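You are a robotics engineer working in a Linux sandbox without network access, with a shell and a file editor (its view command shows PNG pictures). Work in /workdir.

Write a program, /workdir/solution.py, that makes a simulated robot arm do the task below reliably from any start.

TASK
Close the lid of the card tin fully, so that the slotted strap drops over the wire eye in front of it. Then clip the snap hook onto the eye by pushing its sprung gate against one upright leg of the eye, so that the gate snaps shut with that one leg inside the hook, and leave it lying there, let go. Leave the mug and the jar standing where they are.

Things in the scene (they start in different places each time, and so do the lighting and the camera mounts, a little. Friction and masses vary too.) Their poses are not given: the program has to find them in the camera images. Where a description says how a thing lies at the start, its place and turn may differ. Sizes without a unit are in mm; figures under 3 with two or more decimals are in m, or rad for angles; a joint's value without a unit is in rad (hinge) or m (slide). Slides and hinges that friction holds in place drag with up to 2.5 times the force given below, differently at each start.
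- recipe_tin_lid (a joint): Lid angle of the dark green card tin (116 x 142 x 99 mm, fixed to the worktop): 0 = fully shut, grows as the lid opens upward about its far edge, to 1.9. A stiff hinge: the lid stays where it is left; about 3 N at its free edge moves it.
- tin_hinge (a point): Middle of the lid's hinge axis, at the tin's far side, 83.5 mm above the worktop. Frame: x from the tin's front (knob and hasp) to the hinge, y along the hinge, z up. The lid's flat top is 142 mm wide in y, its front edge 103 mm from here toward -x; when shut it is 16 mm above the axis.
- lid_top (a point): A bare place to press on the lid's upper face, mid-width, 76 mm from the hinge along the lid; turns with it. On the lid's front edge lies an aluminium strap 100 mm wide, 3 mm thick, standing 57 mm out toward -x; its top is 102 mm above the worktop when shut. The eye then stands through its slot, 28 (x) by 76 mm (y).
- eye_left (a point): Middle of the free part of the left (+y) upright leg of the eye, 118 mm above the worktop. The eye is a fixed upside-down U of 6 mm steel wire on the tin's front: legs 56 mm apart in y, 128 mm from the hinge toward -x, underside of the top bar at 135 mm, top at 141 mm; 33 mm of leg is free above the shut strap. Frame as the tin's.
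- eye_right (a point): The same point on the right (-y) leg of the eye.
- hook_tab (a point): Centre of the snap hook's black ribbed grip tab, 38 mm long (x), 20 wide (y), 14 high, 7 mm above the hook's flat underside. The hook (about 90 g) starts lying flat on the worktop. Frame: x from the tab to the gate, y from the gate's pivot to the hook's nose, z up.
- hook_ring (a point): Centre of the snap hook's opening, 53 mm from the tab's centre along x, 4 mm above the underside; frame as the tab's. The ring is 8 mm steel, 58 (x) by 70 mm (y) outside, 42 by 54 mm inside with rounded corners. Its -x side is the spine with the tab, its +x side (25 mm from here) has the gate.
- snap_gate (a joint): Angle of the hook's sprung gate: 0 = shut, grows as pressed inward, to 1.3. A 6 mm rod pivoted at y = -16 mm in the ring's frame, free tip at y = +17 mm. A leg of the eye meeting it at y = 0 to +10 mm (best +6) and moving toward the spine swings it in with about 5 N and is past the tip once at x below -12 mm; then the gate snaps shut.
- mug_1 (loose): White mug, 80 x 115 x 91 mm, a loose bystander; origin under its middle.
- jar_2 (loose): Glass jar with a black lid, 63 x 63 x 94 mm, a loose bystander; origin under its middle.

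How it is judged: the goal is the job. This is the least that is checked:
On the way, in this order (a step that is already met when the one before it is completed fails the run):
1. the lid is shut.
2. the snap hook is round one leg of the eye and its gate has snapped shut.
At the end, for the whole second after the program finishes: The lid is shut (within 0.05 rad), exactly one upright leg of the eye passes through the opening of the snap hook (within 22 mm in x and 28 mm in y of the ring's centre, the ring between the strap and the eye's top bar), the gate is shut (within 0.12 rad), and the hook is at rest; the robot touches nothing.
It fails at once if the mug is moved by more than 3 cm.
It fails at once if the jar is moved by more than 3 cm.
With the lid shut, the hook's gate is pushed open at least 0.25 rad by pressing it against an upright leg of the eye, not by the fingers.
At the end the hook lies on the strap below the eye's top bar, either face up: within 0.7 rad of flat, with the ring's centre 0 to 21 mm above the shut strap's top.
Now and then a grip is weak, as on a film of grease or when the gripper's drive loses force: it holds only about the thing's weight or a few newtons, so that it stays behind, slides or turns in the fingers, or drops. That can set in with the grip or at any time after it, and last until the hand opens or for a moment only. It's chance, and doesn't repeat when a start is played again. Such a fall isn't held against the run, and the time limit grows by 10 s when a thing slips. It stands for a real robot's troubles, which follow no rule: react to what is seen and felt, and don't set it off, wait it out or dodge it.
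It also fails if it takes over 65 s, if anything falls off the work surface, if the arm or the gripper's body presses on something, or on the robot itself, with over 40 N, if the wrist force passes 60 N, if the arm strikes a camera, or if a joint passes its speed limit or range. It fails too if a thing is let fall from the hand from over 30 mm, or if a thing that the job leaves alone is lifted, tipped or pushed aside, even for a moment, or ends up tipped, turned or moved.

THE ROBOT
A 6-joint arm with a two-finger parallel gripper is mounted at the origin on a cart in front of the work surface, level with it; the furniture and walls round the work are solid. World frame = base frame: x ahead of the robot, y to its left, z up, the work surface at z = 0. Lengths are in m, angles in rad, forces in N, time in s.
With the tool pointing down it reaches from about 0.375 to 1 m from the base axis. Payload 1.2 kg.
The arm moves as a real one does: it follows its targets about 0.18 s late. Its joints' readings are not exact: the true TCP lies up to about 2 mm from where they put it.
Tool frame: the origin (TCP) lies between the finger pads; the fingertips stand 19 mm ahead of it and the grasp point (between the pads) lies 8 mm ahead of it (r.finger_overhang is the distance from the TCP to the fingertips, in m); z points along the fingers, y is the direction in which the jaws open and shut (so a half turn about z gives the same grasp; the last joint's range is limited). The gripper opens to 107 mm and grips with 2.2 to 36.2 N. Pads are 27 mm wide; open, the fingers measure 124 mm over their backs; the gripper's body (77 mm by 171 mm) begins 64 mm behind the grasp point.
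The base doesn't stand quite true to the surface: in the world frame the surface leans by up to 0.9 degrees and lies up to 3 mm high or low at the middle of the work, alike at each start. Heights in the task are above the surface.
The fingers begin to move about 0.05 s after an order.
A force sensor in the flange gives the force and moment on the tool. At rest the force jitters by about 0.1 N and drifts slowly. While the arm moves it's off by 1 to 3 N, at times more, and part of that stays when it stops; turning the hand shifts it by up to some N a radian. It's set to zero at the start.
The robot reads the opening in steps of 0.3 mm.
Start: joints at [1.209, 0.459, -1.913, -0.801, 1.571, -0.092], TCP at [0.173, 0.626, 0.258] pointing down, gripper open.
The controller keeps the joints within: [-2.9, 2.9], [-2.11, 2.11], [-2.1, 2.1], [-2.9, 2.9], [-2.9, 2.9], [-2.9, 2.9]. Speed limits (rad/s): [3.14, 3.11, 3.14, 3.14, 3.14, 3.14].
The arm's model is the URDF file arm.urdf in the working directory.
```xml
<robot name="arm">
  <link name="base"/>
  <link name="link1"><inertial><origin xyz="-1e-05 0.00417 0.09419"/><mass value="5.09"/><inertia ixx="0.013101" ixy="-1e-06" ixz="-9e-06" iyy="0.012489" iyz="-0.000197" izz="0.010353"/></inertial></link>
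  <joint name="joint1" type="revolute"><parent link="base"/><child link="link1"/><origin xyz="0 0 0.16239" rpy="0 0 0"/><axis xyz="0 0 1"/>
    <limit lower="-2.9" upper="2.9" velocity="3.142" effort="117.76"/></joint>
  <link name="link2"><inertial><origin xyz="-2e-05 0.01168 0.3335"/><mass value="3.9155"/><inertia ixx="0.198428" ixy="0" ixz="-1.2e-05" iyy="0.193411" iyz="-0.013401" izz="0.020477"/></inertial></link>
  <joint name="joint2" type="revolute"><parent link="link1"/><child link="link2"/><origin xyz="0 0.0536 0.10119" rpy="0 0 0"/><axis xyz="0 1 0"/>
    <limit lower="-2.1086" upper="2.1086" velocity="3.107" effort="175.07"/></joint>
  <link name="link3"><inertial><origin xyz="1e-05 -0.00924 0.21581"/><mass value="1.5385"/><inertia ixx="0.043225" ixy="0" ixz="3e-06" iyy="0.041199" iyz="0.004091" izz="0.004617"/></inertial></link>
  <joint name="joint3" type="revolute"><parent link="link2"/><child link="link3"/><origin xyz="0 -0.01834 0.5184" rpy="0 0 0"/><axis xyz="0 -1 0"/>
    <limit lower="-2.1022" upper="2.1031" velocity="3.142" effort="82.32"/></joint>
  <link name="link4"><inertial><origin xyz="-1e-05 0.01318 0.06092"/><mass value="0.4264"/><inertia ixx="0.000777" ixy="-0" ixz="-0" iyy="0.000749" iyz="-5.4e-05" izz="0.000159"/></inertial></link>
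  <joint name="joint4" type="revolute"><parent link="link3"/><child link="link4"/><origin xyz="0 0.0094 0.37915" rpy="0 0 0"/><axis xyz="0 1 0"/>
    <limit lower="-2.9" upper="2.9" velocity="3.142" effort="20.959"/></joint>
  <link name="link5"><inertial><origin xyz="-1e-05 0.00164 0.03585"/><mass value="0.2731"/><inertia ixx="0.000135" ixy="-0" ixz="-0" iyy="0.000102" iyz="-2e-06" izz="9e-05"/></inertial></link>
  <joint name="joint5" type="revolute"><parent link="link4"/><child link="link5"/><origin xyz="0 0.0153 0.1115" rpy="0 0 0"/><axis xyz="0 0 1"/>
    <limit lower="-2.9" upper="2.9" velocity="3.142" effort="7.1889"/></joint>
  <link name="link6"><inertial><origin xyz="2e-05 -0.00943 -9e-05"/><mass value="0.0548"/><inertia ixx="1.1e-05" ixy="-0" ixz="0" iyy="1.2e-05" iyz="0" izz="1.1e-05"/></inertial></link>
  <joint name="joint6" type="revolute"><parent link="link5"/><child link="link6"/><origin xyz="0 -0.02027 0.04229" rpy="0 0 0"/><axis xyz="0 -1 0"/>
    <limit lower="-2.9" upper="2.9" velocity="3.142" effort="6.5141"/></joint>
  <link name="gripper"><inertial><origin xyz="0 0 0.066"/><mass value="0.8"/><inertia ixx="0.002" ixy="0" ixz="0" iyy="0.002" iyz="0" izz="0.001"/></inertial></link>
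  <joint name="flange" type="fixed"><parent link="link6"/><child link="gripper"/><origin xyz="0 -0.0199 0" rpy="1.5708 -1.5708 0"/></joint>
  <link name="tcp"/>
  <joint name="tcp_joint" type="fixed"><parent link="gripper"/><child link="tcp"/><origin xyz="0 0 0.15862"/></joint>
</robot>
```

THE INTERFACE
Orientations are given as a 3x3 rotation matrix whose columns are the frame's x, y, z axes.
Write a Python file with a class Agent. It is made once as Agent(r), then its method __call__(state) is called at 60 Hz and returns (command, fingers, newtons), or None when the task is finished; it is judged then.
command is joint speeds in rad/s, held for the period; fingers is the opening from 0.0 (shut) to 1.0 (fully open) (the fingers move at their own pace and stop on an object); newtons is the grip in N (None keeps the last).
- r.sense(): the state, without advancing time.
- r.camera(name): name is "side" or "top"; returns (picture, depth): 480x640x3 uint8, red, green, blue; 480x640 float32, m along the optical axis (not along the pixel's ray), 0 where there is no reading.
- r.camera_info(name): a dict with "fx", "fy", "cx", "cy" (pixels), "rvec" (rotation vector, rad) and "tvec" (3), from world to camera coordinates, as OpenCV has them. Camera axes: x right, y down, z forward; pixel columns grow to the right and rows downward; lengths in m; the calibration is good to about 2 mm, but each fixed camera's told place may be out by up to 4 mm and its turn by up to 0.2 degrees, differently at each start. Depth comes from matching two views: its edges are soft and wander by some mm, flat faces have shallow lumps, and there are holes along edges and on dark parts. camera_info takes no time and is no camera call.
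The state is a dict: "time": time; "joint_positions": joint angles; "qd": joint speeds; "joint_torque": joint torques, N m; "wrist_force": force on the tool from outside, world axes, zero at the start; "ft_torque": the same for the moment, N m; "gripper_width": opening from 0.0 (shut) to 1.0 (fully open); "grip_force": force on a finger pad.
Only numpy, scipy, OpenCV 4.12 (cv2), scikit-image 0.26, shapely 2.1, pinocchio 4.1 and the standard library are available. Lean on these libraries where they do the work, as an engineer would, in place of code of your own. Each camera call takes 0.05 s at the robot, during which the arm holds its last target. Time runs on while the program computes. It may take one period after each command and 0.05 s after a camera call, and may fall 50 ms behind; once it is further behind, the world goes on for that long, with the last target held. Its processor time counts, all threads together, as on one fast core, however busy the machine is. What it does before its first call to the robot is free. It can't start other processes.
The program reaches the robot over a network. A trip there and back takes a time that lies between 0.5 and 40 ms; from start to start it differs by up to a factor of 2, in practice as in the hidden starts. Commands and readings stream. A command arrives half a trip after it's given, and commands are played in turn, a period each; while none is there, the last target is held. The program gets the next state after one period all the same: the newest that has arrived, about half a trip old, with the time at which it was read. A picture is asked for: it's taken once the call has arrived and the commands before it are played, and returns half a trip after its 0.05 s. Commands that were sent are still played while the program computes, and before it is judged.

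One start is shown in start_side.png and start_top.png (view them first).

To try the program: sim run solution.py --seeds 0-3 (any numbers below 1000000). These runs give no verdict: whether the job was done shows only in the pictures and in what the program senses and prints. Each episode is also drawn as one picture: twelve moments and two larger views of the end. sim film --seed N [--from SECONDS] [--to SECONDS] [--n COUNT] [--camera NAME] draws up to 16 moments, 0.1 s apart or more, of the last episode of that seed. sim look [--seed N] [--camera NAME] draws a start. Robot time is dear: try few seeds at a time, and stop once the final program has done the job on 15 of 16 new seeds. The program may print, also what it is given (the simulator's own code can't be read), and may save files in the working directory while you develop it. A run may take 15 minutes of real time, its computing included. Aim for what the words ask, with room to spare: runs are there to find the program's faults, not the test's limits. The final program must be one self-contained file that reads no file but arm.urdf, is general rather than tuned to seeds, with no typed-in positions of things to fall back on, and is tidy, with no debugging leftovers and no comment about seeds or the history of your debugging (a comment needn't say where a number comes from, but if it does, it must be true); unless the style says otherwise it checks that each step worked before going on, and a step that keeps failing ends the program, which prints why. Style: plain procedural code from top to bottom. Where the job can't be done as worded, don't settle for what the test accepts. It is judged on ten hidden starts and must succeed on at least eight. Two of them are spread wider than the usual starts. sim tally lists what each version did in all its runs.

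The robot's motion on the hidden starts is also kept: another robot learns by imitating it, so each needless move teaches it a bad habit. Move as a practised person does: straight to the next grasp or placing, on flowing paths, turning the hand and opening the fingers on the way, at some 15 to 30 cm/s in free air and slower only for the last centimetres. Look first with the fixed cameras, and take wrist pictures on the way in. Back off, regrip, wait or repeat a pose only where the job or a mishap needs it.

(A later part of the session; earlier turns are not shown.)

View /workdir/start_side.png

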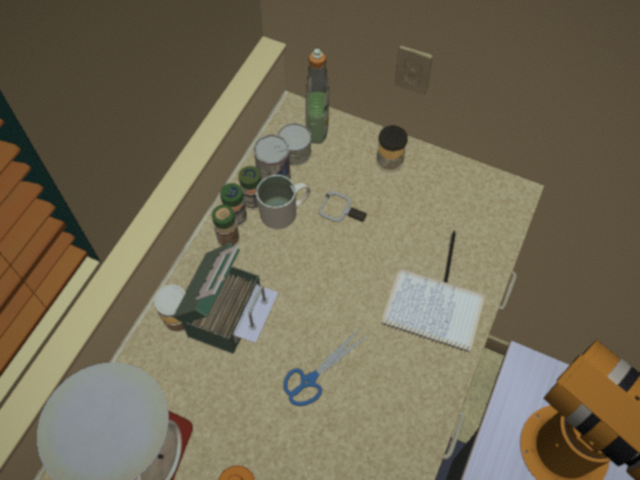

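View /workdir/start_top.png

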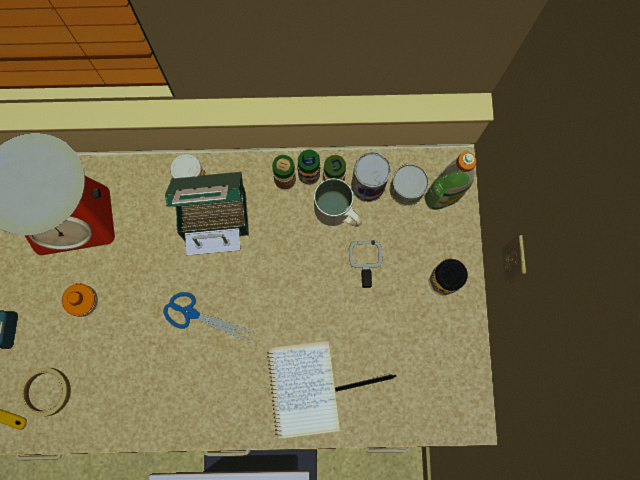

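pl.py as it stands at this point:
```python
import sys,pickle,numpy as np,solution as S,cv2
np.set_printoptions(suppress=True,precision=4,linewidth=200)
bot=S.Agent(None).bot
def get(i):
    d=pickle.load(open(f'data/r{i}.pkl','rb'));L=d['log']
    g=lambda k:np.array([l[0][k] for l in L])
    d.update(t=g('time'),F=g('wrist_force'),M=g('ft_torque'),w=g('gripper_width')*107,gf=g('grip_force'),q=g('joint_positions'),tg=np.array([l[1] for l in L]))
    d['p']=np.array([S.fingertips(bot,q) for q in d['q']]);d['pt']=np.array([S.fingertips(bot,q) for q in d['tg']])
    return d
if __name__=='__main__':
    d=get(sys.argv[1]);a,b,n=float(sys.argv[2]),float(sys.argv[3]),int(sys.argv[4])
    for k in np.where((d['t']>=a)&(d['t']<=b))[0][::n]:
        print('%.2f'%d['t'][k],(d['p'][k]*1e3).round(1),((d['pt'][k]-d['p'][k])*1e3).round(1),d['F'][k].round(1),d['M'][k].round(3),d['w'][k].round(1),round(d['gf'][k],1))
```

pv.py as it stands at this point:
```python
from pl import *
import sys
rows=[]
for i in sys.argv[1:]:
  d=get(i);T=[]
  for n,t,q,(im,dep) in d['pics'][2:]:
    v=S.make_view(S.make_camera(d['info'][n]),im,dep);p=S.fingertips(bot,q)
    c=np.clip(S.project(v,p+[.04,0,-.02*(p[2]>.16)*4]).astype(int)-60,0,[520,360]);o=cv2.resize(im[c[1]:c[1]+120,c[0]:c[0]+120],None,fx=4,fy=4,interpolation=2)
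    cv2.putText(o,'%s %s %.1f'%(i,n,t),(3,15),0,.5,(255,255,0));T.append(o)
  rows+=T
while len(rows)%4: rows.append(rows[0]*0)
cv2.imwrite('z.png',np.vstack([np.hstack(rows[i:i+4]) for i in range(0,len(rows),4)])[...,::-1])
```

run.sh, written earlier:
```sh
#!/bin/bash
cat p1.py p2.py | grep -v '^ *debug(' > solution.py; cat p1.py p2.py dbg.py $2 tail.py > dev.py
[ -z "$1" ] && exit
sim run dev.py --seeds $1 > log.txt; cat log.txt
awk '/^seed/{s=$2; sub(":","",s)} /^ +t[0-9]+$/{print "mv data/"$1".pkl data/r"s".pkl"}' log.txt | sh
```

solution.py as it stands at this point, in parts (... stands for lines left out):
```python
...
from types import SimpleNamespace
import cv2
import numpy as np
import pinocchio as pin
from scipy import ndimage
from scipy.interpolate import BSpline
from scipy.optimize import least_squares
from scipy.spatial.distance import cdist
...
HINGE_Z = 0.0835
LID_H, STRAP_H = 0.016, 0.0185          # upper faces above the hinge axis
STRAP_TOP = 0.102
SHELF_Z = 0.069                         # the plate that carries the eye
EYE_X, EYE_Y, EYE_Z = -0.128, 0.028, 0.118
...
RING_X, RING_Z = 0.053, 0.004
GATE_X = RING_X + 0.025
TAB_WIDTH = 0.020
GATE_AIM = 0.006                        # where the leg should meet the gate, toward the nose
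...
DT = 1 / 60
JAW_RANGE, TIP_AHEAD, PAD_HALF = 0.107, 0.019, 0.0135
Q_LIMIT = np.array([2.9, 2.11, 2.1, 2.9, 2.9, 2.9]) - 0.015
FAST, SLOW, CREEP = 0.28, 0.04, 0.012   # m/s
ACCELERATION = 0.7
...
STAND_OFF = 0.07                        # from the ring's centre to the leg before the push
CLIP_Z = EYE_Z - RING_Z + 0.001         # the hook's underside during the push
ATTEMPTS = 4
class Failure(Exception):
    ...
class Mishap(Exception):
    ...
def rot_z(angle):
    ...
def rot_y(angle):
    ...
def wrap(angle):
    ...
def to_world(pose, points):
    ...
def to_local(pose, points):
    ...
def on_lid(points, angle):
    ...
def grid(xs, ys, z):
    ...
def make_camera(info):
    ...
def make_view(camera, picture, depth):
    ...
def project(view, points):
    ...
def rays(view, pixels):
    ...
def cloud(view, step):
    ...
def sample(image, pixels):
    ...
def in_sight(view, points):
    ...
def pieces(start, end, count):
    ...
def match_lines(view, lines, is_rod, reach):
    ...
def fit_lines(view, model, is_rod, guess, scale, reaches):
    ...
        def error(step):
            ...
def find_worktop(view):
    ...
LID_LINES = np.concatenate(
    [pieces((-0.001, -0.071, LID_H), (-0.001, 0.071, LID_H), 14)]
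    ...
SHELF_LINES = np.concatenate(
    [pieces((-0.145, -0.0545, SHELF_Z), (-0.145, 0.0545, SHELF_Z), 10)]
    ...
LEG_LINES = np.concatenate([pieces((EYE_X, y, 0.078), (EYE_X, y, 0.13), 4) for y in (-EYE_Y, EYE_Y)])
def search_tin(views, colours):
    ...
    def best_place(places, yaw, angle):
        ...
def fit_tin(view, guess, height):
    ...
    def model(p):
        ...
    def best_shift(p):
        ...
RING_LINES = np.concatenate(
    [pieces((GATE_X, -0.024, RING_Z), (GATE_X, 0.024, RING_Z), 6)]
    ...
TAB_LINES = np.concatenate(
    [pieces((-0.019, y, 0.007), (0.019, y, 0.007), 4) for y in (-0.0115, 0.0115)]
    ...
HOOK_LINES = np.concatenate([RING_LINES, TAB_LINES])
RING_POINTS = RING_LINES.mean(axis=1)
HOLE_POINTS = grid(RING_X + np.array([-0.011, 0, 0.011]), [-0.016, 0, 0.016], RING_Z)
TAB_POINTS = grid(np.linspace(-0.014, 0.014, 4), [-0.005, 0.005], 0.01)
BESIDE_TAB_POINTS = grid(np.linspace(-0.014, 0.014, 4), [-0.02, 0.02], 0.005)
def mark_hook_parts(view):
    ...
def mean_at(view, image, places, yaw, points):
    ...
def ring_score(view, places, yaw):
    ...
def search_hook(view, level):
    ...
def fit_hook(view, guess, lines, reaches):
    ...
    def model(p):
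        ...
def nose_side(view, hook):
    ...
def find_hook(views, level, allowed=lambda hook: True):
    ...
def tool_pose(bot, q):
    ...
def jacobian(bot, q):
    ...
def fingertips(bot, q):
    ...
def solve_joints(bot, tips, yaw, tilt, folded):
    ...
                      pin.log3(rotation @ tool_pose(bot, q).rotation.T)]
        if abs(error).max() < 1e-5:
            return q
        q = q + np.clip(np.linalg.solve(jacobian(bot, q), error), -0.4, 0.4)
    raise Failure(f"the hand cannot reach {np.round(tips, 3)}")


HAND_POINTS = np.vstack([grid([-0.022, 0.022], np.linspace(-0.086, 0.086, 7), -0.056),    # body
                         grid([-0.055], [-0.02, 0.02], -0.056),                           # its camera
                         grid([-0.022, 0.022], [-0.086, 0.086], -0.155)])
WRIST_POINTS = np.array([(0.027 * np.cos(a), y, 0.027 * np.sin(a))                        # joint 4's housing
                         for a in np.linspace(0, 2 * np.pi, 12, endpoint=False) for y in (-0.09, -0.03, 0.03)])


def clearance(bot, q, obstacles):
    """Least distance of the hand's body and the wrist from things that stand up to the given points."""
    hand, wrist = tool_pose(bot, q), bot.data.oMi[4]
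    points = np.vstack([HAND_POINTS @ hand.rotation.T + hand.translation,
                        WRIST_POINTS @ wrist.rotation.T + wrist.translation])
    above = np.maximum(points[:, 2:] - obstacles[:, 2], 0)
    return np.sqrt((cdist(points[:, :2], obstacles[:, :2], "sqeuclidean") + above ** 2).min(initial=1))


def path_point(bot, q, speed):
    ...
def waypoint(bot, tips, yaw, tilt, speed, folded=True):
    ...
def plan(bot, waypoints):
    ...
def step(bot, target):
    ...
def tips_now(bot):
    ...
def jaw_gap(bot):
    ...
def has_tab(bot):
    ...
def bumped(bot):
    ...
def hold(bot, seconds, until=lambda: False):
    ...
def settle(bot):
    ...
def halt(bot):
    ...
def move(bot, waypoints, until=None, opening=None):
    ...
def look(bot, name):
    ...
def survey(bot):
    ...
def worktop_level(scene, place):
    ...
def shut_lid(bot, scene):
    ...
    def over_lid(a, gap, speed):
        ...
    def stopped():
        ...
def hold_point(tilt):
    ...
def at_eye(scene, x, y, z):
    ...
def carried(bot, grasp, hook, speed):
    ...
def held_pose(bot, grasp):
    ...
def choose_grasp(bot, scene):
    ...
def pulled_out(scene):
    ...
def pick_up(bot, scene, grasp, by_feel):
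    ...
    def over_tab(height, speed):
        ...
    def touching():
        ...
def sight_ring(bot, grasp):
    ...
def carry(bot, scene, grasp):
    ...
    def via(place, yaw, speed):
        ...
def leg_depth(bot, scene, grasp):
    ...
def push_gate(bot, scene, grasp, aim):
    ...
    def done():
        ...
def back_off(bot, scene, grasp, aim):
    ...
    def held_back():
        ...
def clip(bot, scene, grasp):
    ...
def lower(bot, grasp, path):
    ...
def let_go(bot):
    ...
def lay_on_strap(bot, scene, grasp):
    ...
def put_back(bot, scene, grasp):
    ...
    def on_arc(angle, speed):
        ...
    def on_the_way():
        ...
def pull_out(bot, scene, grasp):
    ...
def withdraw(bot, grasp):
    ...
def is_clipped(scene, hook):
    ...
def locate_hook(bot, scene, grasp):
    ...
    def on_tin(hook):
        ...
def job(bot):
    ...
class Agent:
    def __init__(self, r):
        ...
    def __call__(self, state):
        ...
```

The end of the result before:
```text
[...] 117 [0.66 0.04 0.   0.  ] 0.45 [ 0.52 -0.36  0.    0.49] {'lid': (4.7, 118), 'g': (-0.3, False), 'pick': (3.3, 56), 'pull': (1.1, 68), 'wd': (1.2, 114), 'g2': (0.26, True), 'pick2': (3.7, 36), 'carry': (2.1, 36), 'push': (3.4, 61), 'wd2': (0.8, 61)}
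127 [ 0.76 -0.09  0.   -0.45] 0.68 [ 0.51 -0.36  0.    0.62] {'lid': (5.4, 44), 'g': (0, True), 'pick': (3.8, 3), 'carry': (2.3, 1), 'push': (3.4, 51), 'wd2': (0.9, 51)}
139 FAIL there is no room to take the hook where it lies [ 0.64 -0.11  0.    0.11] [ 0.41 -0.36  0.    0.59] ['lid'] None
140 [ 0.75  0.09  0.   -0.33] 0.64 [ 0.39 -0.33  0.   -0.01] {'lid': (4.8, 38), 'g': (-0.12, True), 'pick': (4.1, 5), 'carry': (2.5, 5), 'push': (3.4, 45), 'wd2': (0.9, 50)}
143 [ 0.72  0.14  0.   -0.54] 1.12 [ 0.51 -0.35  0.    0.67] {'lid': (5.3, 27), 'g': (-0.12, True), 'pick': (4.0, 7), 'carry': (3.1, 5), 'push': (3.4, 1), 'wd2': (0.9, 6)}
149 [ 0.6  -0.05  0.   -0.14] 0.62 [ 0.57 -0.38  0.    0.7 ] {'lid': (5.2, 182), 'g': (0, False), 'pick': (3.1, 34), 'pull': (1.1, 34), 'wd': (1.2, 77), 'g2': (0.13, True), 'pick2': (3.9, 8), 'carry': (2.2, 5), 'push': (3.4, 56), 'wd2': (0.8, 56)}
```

```bash
cd /workdir; python3 - <<'E'
s=open('p2.py').read()
a=s.index('HAND_POINTS =');b=s.index('def clearance')
s=s[:a]+'''# The outline of the hand's body and its camera (tool frame), and of joint 4's housing (its own frame).
HAND_POINTS = np.vstack([grid([-0.022, 0, 0.022], np.linspace(-0.086, 0.086, 13), -0.056),
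                         grid([-0.055, -0.04], [-0.02, 0, 0.02], -0.056),
                         grid([-0.022, 0.022], [-0.086, 0.086], -0.155)])
WRIST_POINTS = np.vstack([grid([0.027], np.linspace(-0.09, 0.03, 11), 0) @ rot_y(angle)
                          for angle in np.linspace(0, 2 * np.pi, 10, endpoint=False)])


'''+s[b:]
open('p2.py','w').write(s)
E
OMP_NUM_THREADS=1 python3 mock.py 150 | grep -E "FAIL|, [0-4]\)"; ./run.sh 1-4
```

```text
77 FAIL there is no room to take the hook where it lies [ 0.59 -0.07  0.   -0.28] [ 0.55 -0.22  0.   -0.06] ['lid'] None
139 FAIL there is no room to take the hook where it lies [ 0.64 -0.11  0.    0.11] [ 0.41 -0.36  0.    0.59] ['lid'] None
143 [ 0.72  0.14  0.   -0.54] 1.12 [ 0.51 -0.35  0.    0.67] {'lid': (5.3, 27), 'g': (-0.45, False), 'pick': (3.6, 27), 'pull': (1.1, 84), 'wd': (1.2, 134), 'g2': (0.26, True), 'pick2': (3.7, 34), 'carry': (2.8, 30), 'push': (3.4, 0), 'wd2': (0.9, 2)}
seed 1: ran (6.39 s, 1.05 s of it while the program computed)
  peaks (forces smoothed over 0.04 s; joint_speed as a share of its limit): {'wrist_N': 61.96, 'joint_speed': 0.18}
  printed:
    survey [0.7167 0.1339 0.     0.3632] 0.5879 (np.float64(0.9622641509433962), np.float64(0.9245283018867925)) [ 0.5165 -0.2801  0.0043  0.0992] 1 [-0.0051 -0.0079]
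    lid True 0.2 0.0085 5.8167
    grasp 0.26 True 1
    touch 0.1106
    Stopped: the hand bumped into something at [0.66  0.112 0.127].
    t1480313
seed 2: ran (19.47 s, 0.79 s of it while the program computed)
  peaks (forces smoothed over 0.04 s; joint_speed as a share of its limit): {'wrist_N': 20.96, 'joint_speed': 0.64}
  printed:
    survey [ 0.7419  0.019   0.     -0.2611] 0.5176 (np.float64(0.9150943396226415), np.float64(0.9150943396226415)) [ 0.4235 -0.3101  0.0015  0.5338] 1 [-0.0002 -0.0044]
    lid True 0.2 -0.0023 6.2917
    grasp 0 True 1
    sight 0.8 [0.0015 0.0014 0.    ] 0.0016 10.5417
    sight None [ 0. -0.  0.] 0.0 13.125
    push True 3.4718 -0.0128 15.4833
    laid -0.0015 16.7167
    final 0.3846 [-0.003  -0.0004  0.    ] 0.0141 17.7833
    locate None (array([ 0.7415, -0.3376, -0.0008,  1.801 ]), 1) 17.7833
    Stopped: the hand cannot reach [ 0.741 -0.336  0.005].
    t1366177
seed 3: ran (18.42 s, 0.47 s of it while the program computed)
  peaks (forces smoothed over 0.04 s; joint_speed as a share of its limit): {'wrist_N': 20.63, 'joint_speed': 0.64}
  printed:
    survey [ 0.6521 -0.0342  0.     -0.2166] 0.5834 (np.float64(0.9339622641509434), np.float64(0.9150943396226415)) [ 0.4862 -0.2923  0.0033  0.4606] 1 [-0.0023 -0.0113]
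    lid True 0.3 -0.0017 6.225
    grasp 0.26 True 1
    sight 1.0 [0.0004 0.001  0.    ] 0.0277 10.3583
    sight 0.8947 [ 0.0014 -0.001   0.    ] 0.0031 12.6667
    push True 2.8712 -0.0126 14.9917
    laid 0.0011 15.9417
    final 0.5714 [-0.     -0.0027  0.    ] 0.0432 16.9917
    Done: the lid is shut and the hook lies clipped to the eye.
    t1418906
seed 4: ran (6.97 s, 0.47 s of it while the program computed)
  peaks (forces smoothed over 0.04 s; joint_speed as a share of its limit): {'wrist_N': 32.4, 'joint_speed': 0.18}
  printed:
    survey [0.7084 0.1172 0.     0.0046] 0.9175 (np.float64(0.8867924528301887), np.float64(0.8679245283018868)) [ 0.4134 -0.2791  0.004   0.5075] 1 [-0.0052 -0.0061]
    lid True 0.2 0.0099 5.625
    Stopped: the hand was stopped 10 mm above the shut lid's level.
    t1162879
seed 1 drawn, picture: /workdir/pics/film_18_1.png
seed 2 drawn, picture: /workdir/pics/film_18_2.png
seed 3 drawn, picture: /workdir/pics/film_18_3.png
seed 4 drawn, picture: /workdir/pics/film_18_4.png
4 run
```

```bash
cd /workdir; python3 pl.py 1 4.9 7 3; echo; python3 pl.py 4 4.6 7 3; python3 pv.py 2 3
```

View /workdir/pics/film_18_1.png

View /workdir/z.png

```text
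4.90 [684.1 121.5 162.9] [ -7.5  -2.8 -20.8] [-5.1 -0.4  1. ] [ 0.034 -0.113 -0.002] 0.5 0.0
4.95 [682.9 121.1 156.9] [ -8.9  -3.4 -18.5] [-5.1 -1.1  0.6] [ 0.035 -0.116 -0.002] 0.5 0.0
5.00 [681.1 120.4 151.5] [ -9.9  -3.8 -16.5] [-5.3 -1.   1.1] [ 0.029 -0.126 -0.001] 0.5 0.0
5.05 [678.9 119.6 146.7] [-10.6  -4.1 -15. ] [-5.4 -0.5  0.8] [ 0.051 -0.115  0.   ] 0.5 0.0
5.10 [676.5 118.7 142.6] [-11.2  -4.3 -14. ] [-4.8  0.   0.5] [ 0.031 -0.109 -0.016] 0.5 0.0
5.15 [674.1 117.7 139.2] [-12.   -4.5 -13.6] [-4.6 -0.1  6.5] [ 0.043  0.153 -0.029] 0.5 2.2
5.20 [672.1 116.8 136.6] [-13.   -4.8 -14.1] [-6.   0.5  7.1] [ 0.074  0.403 -0.05 ] 0.5 2.4
5.25 [669.6 115.9 133.9] [-13.6  -5.  -14.5] [-3.7  1.2  3.8] [ 0.238 -0.214 -0.033] 0.5 2.0
5.30 [667.1 114.9 131. ] [-14.   -5.2 -14.7] [-1.3  1.1  3. ] [ 0.372 -0.72  -0.02 ] 0.5 1.7
5.35 [664.2 113.8 127.7] [-13.8  -5.1 -14.2] [-1.1  0.7  2.8] [ 0.335 -0.767 -0.015] 0.5 1.7
5.40 [660.8 112.5 124.1] [-12.8  -4.6 -12.9] [-1.3  0.5  2.7] [ 0.283 -0.737 -0.013] 0.5 1.7
5.45 [657.5 111.2 120.6] [-11.2  -4.  -11.2] [-1.2  0.5  2.2] [ 0.271 -0.776  0.005] 0.5 1.9
5.50 [655.9 110.6 118. ] [-11.   -3.9 -10. ] [ 7.2  3.9 -1.6] [ 0.989 -2.543 -0.006] 0.5 6.7
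5.55 [654.8 110.1 115.9] [-10.8  -3.8  -8.9] [12.6  5.7 -4.2] [ 1.317 -3.66  -0.001] 0.5 9.5
5.60 [654.1 109.8 114.3] [-10.8  -3.8  -8.1] [15.6  7.3 -5.8] [ 1.575 -4.394  0.016] 0.5 11.5
5.65 [653.5 109.6 113. ] [-10.8  -3.8  -7.6] [18.5  8.  -6.9] [ 1.761 -4.963  0.02 ] 0.5 13.1
5.70 [653.1 109.5 112.1] [-11.   -3.9  -7.3] [20.7  8.6 -7.1] [ 1.911 -5.373  0.027] 0.5 14.2
5.75 [652.8 109.4 111.4] [-11.1  -3.9  -7.2] [22.6  9.7 -7.6] [ 2.048 -5.776  0.031] 0.5 15.2
5.80 [652.5 109.3 110.8] [0.1 0.  0.2] [23.7  9.7 -7.5] [ 2.142 -6.012  0.033] 0.5 15.9
5.96 [652.5 109.2 110.2] [0.2 0.1 1.2] [ 9.2  5.5 -5.3] [ 1.279 -3.223 -0.031] 0.5 13.6
6.01 [652.5 109.2 110.2] [0.1 0.  2.7] [ 5.1  4.2 -4.2] [ 0.996 -2.415 -0.07 ] 0.5 13.3
6.06 [652.5 109.2 110.2] [ 0.1 -0.   5.3] [ 3.5  3.1 -4.8] [ 0.851 -2.155 -0.045] 0.5 12.7
6.11 [652.5 109.2 110.3] [ 0.  -0.1  8.4] [ 3.6  3.  -6. ] [ 0.812 -2.242 -0.052] 0.5 12.3
6.16 [652.6 109.3 110.5] [-0.1 -0.4 12.9] [ 6.4  3.2 -9.2] [ 0.905 -2.766 -0.021] 0.5 11.1
6.21 [653.  109.4 111.7] [-0.7 -1.2 18.8] [  9.1   4.6 -11.3] [ 1.173 -3.404 -0.019] 0.5 10.4
6.26 [653.9 109.8 114.2] [-2.  -2.8 25.2] [ 14.5   7.3 -15.4] [ 1.723 -4.594 -0.017] 0.5 12.4
6.31 [655.5 110.4 118.4] [-2.4 -2.5 13.9] [ 25.   10.5 -23.1] [ 2.561 -6.871 -0.036] 0.5 18.0
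6.36 [658.3 111.5 124.5] [-3.4 -1.4 -7.7] [ 42.6  16.9 -38.2] [  3.938 -10.908   0.012] 0.5 28.5

4.61 [695.4 116.8 161.7] [-14.5   0.3 -12. ] [1.8 6.2 0.6] [ 0.155 -0.181 -0.085] 0.5 0.0
4.66 [692.1 116.6 157.9] [-15.1   0.4 -10.5] [2.2 6.3 0.4] [ 0.156 -0.163 -0.076] 0.5 0.0
4.71 [688.5 116.6 154.6] [-15.4   0.4  -9.5] [1.7 6.2 0.7] [ 0.141 -0.187 -0.084] 0.5 0.0
4.76 [685.6 116.6 152.5] [-16.2   0.4  -9.9] [2.6 5.5 6.7] [ 0.054 -0.017 -0.06 ] 0.5 2.0
4.81 [682.5 116.7 150.9] [-16.6   0.4 -11.1] [3.2 4.9 5.2] [-0.017 -0.249 -0.034] 0.5 1.9
4.86 [678.7 116.6 148.8] [-16.2   0.4 -11.9] [4.6 5.8 3.4] [ 0.019 -0.621 -0.043] 0.5 1.6
4.91 [674.7 116.6 146.2] [-15.5   0.4 -12.4] [5.2 5.4 1.1] [ 0.015 -0.83  -0.042] 0.5 1.5
4.96 [670.8 116.6 143.3] [-14.9   0.3 -12.6] [4.7 5.6 1.4] [ 0.011 -0.866 -0.046] 0.5 1.4
5.01 [667.1 116.6 140.2] [-14.4   0.3 -12.6] [4.7 6.  1.1] [ 0.019 -0.836 -0.038] 0.5 1.4
5.06 [663.5 116.7 137.3] [-14.1   0.2 -12.7] [4.7 6.  1.2] [ 0.038 -0.793 -0.043] 0.5 1.3
5.11 [660.  116.8 134.5] [-14.    0.1 -13. ] [4.3 6.1 1.3] [ 0.069 -0.762 -0.05 ] 0.5 1.3
5.16 [656.7 117.  131.7] [-13.9  -0.1 -13.2] [4.7 6.2 1.7] [ 0.088 -0.742 -0.051] 0.5 1.3
5.21 [653.4 117.1 128.7] [-13.6  -0.2 -13.1] [4.9 6.1 1.9] [ 0.109 -0.721 -0.072] 0.5 1.2
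5.26 [650.  117.1 125.5] [-13.1  -0.2 -12.5] [4.7 5.6 2.3] [ 0.117 -0.675 -0.056] 0.5 1.2
5.31 [646.6 117.1 122.3] [-12.   -0.2 -11.5] [5.  6.3 1.3] [ 0.143 -0.886 -0.084] 0.5 1.9
5.36 [645.  117.1 119.8] [-12.1  -0.3 -10.6] [12.7  6.7 -2.4] [ 0.146 -2.583 -0.081] 0.5 6.0
5.41 [643.7 117.1 117.6] [-12.1  -0.2  -9.7] [18.8  7.1 -5.5] [ 0.282 -3.806 -0.133] 0.5 9.1
5.46 [642.7 117.  115.8] [-12.2  -0.2  -8.9] [23.1  7.2 -7.1] [ 0.344 -4.712 -0.128] 0.5 11.4
5.51 [642.  117.  114.3] [-12.2  -0.2  -8.3] [26.7  7.7 -7.9] [ 0.385 -5.434 -0.157] 0.5 13.3
5.56 [641.4 117.  113.2] [-12.3  -0.2  -7.9] [29.3  8.1 -9. ] [ 0.439 -5.989 -0.14 ] 0.5 14.5
5.61 [641.  117.  112.3] [ 0.1 -0.   0.2] [31.5  8.1 -9.4] [ 0.467 -6.416 -0.148] 0.5 15.7
```

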